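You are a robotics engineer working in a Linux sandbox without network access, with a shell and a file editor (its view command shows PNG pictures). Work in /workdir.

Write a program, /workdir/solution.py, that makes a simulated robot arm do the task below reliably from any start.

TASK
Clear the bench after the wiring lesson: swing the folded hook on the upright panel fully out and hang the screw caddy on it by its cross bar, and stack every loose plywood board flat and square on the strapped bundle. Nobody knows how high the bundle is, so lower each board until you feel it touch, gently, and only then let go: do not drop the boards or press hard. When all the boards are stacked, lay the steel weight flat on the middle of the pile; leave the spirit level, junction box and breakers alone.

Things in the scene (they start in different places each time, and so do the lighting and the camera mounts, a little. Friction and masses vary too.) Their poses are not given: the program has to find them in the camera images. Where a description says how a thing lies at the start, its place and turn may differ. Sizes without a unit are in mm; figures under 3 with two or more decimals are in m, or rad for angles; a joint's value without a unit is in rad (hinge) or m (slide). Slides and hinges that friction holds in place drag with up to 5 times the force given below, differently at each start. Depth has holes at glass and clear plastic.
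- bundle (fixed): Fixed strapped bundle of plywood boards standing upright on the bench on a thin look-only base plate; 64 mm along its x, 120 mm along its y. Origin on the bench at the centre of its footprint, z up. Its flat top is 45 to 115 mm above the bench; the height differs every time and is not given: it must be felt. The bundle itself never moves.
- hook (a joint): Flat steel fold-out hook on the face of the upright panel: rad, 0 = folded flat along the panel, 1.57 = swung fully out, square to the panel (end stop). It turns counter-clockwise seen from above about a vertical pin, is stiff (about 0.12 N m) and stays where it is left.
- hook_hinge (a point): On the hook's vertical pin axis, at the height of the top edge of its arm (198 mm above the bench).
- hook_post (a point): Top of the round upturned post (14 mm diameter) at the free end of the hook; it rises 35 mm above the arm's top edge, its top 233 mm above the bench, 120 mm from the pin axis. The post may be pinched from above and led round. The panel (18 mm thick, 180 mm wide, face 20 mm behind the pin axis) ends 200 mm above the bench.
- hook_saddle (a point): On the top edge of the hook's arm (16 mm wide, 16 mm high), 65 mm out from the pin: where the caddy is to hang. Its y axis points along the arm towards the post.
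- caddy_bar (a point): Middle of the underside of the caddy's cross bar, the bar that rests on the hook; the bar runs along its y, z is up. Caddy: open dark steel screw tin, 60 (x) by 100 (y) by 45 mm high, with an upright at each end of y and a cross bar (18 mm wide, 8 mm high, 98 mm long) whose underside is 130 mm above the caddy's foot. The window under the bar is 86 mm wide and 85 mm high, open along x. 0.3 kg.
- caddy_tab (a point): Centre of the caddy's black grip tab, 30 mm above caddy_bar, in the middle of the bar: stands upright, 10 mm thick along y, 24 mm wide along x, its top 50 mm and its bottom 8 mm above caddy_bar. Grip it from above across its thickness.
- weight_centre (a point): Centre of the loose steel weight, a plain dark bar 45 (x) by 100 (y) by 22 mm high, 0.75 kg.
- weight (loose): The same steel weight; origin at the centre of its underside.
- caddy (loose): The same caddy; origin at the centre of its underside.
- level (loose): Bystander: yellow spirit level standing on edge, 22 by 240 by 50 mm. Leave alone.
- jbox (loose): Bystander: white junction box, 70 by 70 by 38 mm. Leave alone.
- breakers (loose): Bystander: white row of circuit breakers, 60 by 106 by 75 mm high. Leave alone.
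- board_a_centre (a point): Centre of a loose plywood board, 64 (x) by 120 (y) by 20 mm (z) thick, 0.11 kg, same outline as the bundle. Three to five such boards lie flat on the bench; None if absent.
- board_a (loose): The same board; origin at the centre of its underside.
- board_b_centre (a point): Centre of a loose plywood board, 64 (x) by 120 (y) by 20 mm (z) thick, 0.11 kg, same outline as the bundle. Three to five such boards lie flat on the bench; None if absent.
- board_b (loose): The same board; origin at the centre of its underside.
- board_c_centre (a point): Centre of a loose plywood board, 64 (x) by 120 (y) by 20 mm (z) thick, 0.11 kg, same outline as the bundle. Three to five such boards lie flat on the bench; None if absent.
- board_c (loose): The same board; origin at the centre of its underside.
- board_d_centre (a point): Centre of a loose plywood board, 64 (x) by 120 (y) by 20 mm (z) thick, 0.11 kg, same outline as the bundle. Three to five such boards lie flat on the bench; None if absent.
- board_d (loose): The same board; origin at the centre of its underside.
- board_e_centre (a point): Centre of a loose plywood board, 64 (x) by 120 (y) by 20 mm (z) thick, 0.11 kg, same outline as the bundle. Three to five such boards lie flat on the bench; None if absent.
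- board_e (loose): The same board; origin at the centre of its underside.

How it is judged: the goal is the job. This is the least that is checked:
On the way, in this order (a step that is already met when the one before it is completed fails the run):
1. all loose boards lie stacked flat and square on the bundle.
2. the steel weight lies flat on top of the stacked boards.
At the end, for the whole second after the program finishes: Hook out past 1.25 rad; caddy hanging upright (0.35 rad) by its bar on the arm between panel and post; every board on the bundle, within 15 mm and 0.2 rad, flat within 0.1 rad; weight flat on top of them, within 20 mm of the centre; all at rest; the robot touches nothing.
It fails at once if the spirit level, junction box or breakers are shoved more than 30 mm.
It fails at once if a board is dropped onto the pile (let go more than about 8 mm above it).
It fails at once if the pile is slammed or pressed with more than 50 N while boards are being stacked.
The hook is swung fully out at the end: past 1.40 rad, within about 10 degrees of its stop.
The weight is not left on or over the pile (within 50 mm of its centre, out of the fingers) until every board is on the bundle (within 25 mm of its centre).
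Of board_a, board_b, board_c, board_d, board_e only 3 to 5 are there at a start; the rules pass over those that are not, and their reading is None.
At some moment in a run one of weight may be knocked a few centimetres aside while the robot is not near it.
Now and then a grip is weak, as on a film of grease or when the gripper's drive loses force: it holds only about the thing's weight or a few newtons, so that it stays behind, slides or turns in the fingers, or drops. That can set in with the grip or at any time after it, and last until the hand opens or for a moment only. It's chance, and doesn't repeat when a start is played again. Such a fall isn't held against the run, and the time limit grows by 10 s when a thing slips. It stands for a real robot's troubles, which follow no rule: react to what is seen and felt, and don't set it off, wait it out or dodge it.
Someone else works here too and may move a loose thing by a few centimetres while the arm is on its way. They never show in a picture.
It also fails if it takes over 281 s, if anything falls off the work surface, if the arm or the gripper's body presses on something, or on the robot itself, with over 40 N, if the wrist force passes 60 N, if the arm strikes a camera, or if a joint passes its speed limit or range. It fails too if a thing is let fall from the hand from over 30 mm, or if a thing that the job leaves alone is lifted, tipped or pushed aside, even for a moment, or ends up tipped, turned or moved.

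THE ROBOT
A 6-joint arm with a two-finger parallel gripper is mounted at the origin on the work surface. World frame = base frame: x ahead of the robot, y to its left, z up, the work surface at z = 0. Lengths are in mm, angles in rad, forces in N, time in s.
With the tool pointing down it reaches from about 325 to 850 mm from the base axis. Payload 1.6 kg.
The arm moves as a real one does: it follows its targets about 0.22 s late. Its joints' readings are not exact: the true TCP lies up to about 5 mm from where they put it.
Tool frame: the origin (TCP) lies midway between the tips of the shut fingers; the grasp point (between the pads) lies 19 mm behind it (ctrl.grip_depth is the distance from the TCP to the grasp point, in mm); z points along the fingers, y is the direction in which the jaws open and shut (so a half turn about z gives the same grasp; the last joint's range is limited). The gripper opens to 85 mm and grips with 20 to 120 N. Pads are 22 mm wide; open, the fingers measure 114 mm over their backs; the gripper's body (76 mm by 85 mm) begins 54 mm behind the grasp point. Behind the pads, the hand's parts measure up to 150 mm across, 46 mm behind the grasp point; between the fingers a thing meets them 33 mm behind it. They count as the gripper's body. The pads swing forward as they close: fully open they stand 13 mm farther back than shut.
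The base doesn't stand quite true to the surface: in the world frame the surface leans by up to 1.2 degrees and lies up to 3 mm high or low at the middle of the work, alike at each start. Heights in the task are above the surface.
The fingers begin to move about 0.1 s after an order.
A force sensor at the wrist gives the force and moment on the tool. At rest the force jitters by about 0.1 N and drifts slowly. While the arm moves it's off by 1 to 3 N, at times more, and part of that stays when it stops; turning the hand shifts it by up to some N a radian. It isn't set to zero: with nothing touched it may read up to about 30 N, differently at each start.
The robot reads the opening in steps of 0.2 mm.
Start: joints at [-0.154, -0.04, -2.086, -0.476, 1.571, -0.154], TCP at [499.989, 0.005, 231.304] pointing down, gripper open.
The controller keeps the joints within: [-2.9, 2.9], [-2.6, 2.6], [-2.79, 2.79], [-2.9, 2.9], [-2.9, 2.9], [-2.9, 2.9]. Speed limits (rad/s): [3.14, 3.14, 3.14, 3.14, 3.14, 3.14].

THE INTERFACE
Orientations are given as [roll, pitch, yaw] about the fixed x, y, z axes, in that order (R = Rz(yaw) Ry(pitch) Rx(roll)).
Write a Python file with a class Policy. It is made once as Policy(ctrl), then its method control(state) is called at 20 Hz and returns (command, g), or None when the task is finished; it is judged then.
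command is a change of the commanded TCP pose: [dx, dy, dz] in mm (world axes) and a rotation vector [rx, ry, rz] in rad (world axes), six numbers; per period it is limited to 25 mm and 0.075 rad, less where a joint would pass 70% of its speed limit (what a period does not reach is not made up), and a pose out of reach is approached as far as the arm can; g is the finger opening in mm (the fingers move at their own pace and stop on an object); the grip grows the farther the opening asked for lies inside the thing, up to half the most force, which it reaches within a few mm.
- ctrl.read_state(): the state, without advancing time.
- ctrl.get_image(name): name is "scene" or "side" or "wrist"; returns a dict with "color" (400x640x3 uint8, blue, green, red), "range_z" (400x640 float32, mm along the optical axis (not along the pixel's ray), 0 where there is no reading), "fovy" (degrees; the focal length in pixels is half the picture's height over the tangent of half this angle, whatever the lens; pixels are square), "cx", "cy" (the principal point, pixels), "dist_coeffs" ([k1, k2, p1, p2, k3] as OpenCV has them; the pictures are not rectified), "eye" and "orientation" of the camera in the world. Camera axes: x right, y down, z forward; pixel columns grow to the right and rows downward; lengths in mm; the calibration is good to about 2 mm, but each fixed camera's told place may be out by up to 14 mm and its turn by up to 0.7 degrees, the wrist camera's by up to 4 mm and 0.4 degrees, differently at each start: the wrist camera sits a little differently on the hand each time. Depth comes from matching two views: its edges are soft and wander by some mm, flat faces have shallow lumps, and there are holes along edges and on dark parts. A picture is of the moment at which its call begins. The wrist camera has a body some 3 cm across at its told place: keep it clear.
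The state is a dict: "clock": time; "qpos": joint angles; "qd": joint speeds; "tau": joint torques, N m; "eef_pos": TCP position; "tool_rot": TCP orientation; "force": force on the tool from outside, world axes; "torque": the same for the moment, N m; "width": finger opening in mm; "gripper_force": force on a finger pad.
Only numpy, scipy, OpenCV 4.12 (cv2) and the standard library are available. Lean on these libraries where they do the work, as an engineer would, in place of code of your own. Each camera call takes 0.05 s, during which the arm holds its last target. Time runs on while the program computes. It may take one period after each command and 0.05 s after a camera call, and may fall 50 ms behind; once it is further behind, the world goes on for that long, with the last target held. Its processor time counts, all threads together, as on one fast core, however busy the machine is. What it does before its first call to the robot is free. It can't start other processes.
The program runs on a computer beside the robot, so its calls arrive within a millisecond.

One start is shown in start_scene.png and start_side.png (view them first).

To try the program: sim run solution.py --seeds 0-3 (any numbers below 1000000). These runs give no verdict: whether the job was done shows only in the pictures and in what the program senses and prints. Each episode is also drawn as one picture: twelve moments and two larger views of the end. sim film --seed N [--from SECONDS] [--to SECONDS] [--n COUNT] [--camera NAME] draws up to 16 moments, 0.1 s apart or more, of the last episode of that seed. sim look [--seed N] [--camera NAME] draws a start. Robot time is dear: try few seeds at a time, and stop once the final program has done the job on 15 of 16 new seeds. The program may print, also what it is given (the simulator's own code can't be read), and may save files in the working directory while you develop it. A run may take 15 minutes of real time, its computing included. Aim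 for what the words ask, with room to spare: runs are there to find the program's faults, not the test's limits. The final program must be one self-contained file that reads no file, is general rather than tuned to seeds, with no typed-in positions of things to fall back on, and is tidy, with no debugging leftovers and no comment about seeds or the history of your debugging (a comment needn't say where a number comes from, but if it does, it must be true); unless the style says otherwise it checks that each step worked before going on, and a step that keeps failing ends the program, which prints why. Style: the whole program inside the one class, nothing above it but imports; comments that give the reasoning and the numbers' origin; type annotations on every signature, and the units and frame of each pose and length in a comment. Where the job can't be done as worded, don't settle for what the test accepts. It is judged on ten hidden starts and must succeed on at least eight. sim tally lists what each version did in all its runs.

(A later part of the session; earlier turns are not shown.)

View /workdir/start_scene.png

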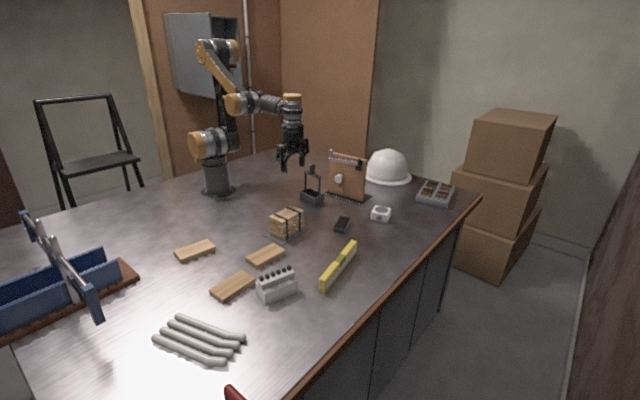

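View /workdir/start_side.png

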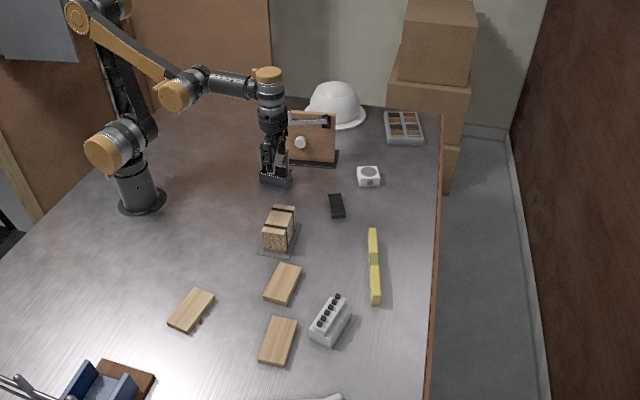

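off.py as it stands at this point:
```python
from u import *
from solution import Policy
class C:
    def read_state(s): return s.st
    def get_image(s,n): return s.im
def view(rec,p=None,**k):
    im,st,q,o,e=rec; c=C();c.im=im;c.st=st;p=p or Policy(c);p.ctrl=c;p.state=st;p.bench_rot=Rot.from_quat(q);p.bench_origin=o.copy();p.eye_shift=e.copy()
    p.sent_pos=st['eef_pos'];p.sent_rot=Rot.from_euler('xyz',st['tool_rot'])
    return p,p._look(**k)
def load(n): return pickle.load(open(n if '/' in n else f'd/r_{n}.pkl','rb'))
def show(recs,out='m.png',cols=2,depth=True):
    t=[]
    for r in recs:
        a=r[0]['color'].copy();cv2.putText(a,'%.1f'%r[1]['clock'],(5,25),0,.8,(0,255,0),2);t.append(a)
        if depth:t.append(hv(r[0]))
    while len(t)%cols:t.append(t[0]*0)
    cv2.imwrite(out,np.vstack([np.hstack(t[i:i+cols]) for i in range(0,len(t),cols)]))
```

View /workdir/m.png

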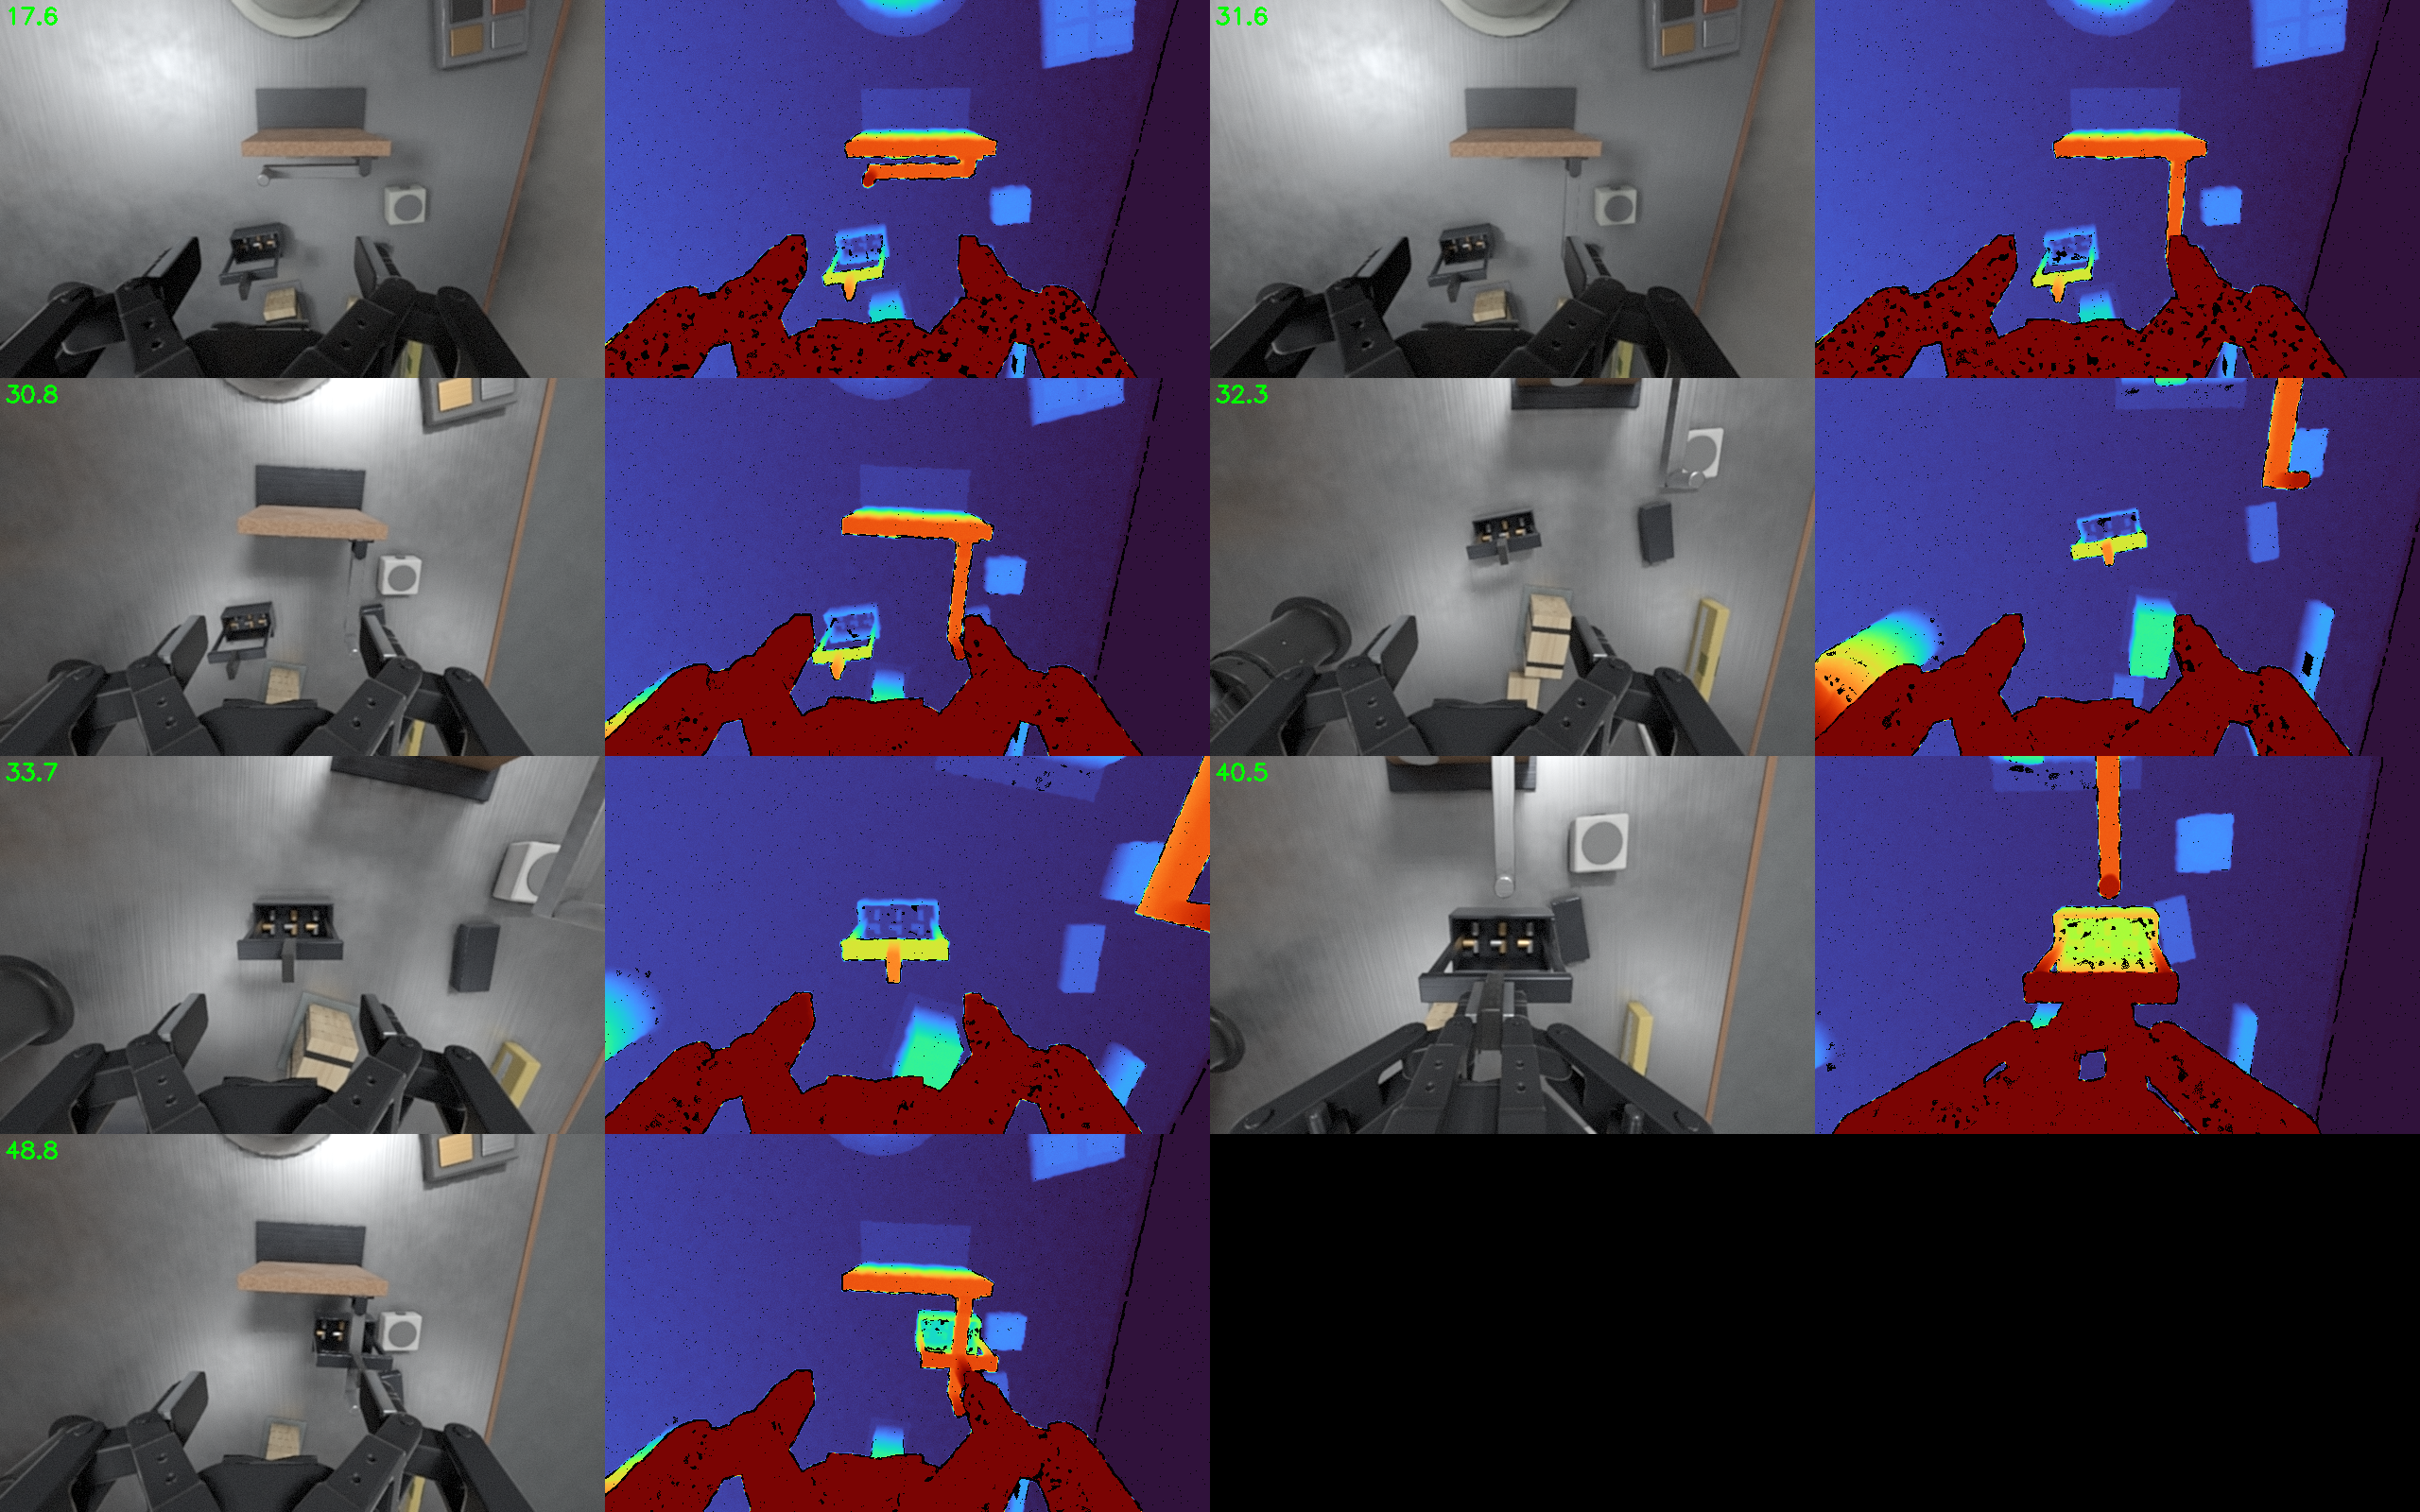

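```bash
cd /workdir; cat > a4.py <<'E'
from off import *
import glob
ims,log=pickle.load(open('d/ex_235064.pkl','rb'))
for k in(0,1):
  P,ok=cloud(ims[k][1]);Q=P[ok&(P[...,2]>260)&(abs(P[...,1])<200)]
  print([(x,round(np.percentile(Q[(Q[:,0]>x)&(Q[:,0]<x+30),2],1)-229)) for x in range(150,600,30) if ((Q[:,0]>x)&(Q[:,0]<x+30)).sum()>5])
for n in('22389933','22395703'):
  a,_=load(n);p,v=view(a[2]);hsv=cv2.cvtColor(cv2.blur(a[2][0]['color'],(3,3)),cv2.COLOR_BGR2HSV)
  for w,m in p._regions(v.scene&(v.points[...,2]>10),100):
    print(v.points[w][m].mean(0).round(),m.sum(),np.percentile(hsv[w][m],[15,50,85],axis=0).T.astype(int).tolist())
  print('bench',np.percentile(hsv[v.scene&(abs(v.points[...,2])<2)],[5,50,95],axis=0).T)
a,_=load('22389933');b,_=load('22395703');show(a[1:4]+b[1:4],cols=3,depth=False)
E
python3 a4.py
```

View /workdir/m.png

```text
[(150, 170), (180, 254), (210, 190), (240, 188), (270, 184), (300, 193), (330, 199), (360, 204), (390, 140), (420, 67), (450, 36), (480, 33), (510, 71)]
[(150, 242), (180, 217), (210, 157), (240, 148), (270, 165), (300, 185), (330, 196), (360, 183), (390, 196), (420, 197), (450, 62), (480, 33), (510, 50)]
[533. 436. 128.] 11013 [[13, 14, 53], [10, 86, 100], [67, 78, 132]]
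[ 271. -637.   52.] 7421 [[10, 111, 112], [46, 96, 142], [49, 68, 102]]
[ 699. -545.   17.] 5721 [[40, 42, 48], [9, 10, 11], [111, 138, 148]]
[ 782. -100.   45.] 2291 [[27, 27, 28], [63, 83, 91], [137, 161, 165]]
[ 699. -317.   54.] 2306 [[40, 45, 50], [8, 10, 12], [82, 126, 142]]
[656.  -7.  19.] 2050 [[20, 20, 21], [44, 55, 58], [154, 160, 164]]
[ 567. -347.   19.] 1875 [[20, 21, 22], [47, 52, 55], [140, 148, 153]]
[488.  16.  65.] 1832 [[19, 20, 21], [34, 47, 53], [101, 168, 176]]
[ 567. -175.   19.] 1847 [[20, 20, 21], [44, 52, 55], [154, 161, 164]]
[723. 284.  36.] 1693 [[48, 60, 108], [6, 8, 12], [103, 110, 159]]
[ 419. -344.   19.] 1519 [[20, 21, 22], [48, 52, 56], [126, 134, 138]]
[ 412. -186.   19.] 1488 [[19, 20, 21], [51, 58, 61], [135, 143, 150]]
[679. 145.  21.] 1313 [[102, 105, 108], [14, 17, 19], [76, 80, 84]]
[432. 203.  58.] 1100 [[100, 105, 108], [12, 19, 25], [30, 60, 123]]
[782. 555.  22.] 796 [[105, 105, 113], [9, 13, 16], [62, 70, 100]]
bench [[ 10. 103. 113.]
 [  2.   8.  17.]
 [ 68. 108. 200.]]
[545. 437. 117.] 11929 [[13, 14, 45], [6, 76, 105], [54, 72, 125]]
[ 269. -636.   50.] 7180 [[13, 111, 113], [56, 111, 157], [38, 59, 74]]
[ 697. -548.   17.] 5680 [[30, 30, 60], [2, 2, 2], [106, 133, 143]]
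[ 780. -110.   44.] 2332 [[23, 23, 24], [58, 98, 107], [96, 140, 143]]
[ 712. -320.   54.] 2246 [[0, 30, 60], [0, 2, 3], [58, 121, 134]]
[480. -14.  80.] 2136 [[18, 19, 20], [47, 55, 61], [73, 142, 150]]
[ 559. -337.   19.] 1857 [[18, 19, 19], [54, 65, 68], [129, 134, 137]]
[ 577. -181.   19.] 1845 [[18, 19, 19], [50, 62, 67], [135, 141, 145]]
[724. 266.  37.] 1664 [[0, 60, 90], [0, 2, 2], [101, 134, 164]]
[ 417. -339.   19.] 1551 [[18, 18, 19], [58, 66, 70], [123, 132, 135]]
[ 416. -187.   19.] 1504 [[19, 19, 20], [48, 57, 61], [135, 144, 146]]
[684. 151.  21.] 1299 [[107, 109, 110], [18, 23, 25], [67, 85, 103]]
[788. 553.  23.] 934 [[18, 90, 120], [2, 5, 9], [54, 66, 107]]
[425. 173.  29.] 567 [[17, 105, 120], [8, 15, 35], [21, 38, 60]]
[445. 185. 136.] 217 [[105, 110, 113], [19, 24, 30], [32, 41, 47]]
bench [[  0. 105. 120.]
 [  0.   5.  24.]
 [ 50.  90. 226.]]
```

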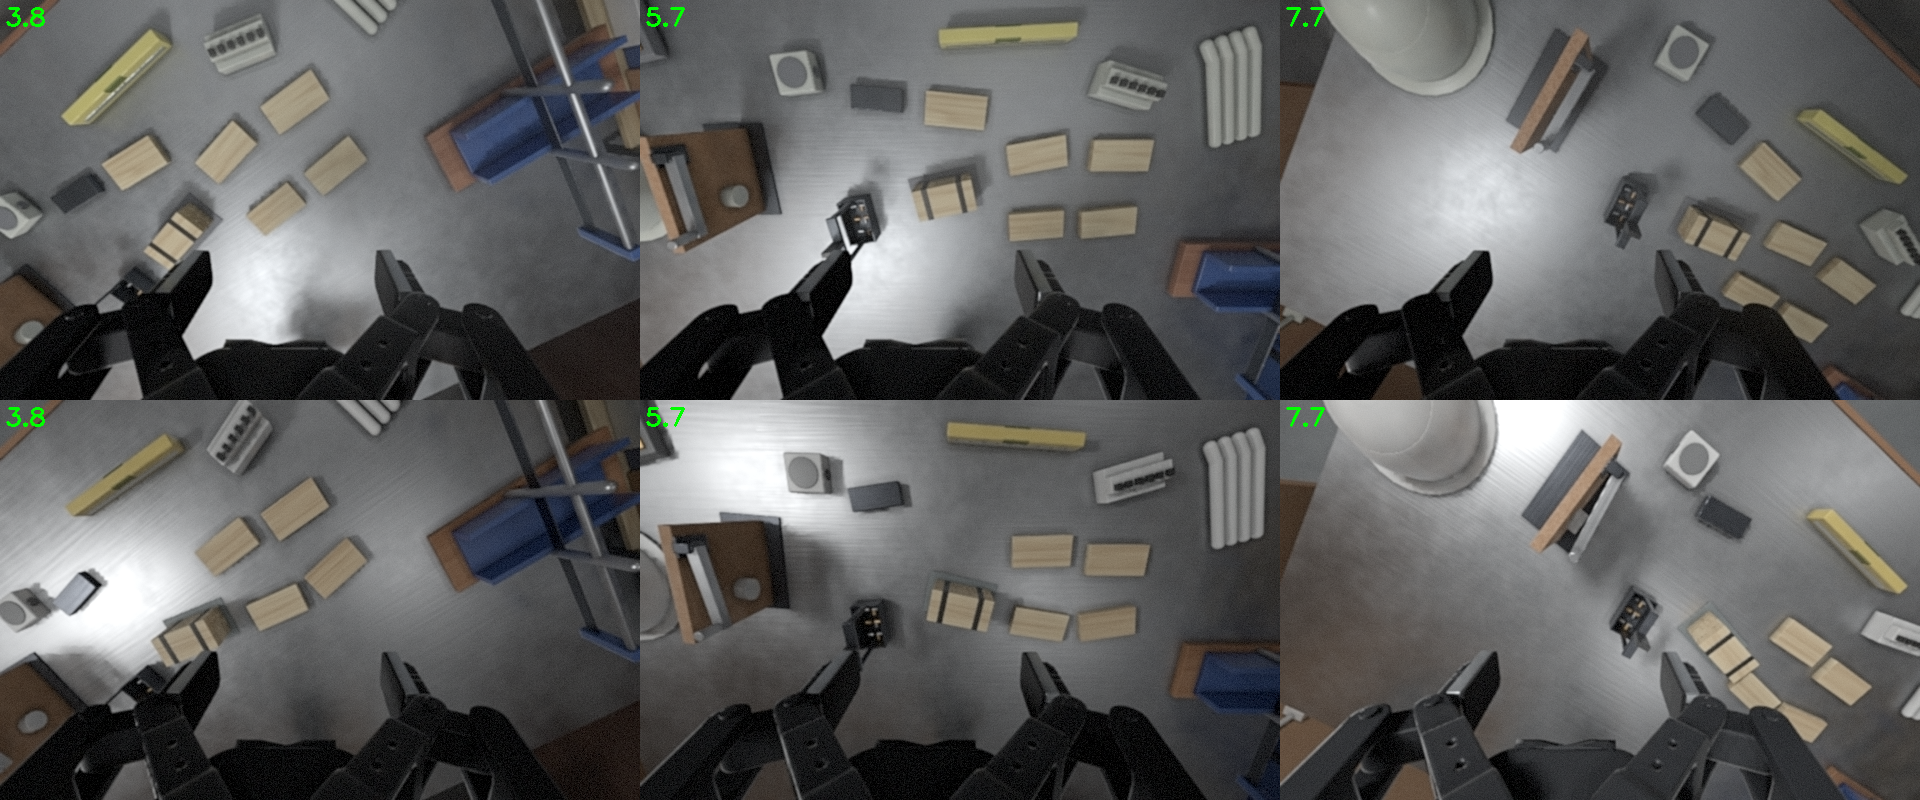

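```bash
cd /workdir; cat > a5.py <<'E'
from off import *
import glob
out=[]
for f in sorted(glob.glob('d/ex_*')):
  ims,log=pickle.load(open(f,'rb'))
  A=np.full((500,1400,3),255,'u1')
  for g in range(0,700,50):
    cv2.line(A,(g,0),(g,500),(220,)*3);cv2.line(A,(700+g,0),(700+g,500),(220,)*3);cv2.line(A,(0,g),(1400,g),(220,)*3)
  for k,col in((0,(255,0,0)),(1,(0,0,255))):
    im=ims[k][1];P,ok=cloud(im);d=im['range_z'];K=np.ones((3,3),'u1');ok&=(cv2.dilate(d,K)-cv2.erode(d,K))<30
    Q=P[ok&(P[...,2]>225)&(abs(P[...,1])<240)&(P[...,0]>0)&(P[...,0]<690)&(P[...,2]<720)]
    for q in Q:
      cv2.circle(A,(int(q[0]),int(450-(q[2]-229))),1,col,-1)
      if 330<q[2]<520: cv2.circle(A,(700+int(q[0]),int(250-q[1])),1,col,-1)
  out.append(A)
cv2.imwrite('m.png',np.vstack(out))
# fit kinematics
L=[l[0] for l in log]+[l[0] for l in load('22395703')[1]]
q=np.array([l['qpos'] for l in L]);p=np.array([l['eef_pos'] for l in L])
r=p[:,0]*np.cos(q[:,0])+p[:,1]*np.sin(q[:,0]);s=-p[:,0]*np.sin(q[:,0])+p[:,1]*np.cos(q[:,0]);print(s.mean(),s.std())
for sg in(1,-1):
  a=q[:,1];b=a+sg*q[:,2];M=np.c_[np.sin(a),np.cos(a),np.sin(b),np.cos(b),np.ones(len(a))]
  for y in(r,p[:,2]):
    c=np.linalg.lstsq(M,y,rcond=None)[0];print(sg,c,(M@c-y).std())
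E
python3 a5.py; sim film --seed 2 --from 111 --to 114 --n 4 --camera side
```

View /workdir/m.png

```text
76.16262001228131 1.3689327104091467
1 [ 23.017  58.869  37.77  174.166 544.633] 19.20699540171499
1 [-573.334  430.798  -49.305  301.351 -101.882] 12.021961935057176
-1 [365.165  -3.753 343.29    1.336 205.299] 1.1848485552338532
-1 [ -1.825 363.838  -0.232 344.737  23.508] 1.0661507516312436
picture: /workdir/pics/part_0_2.png
```

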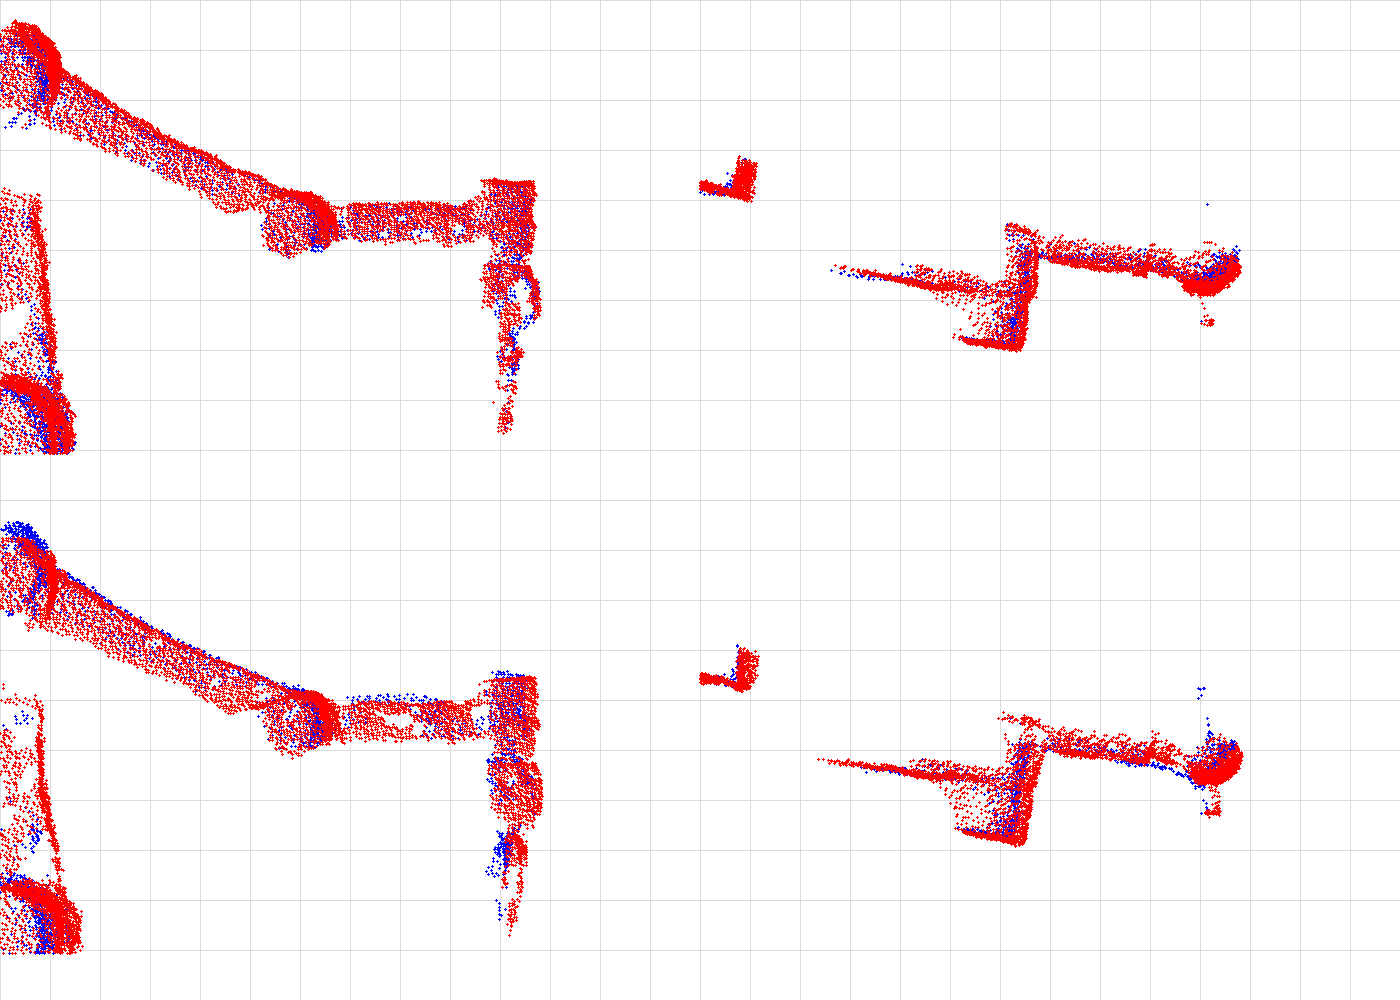

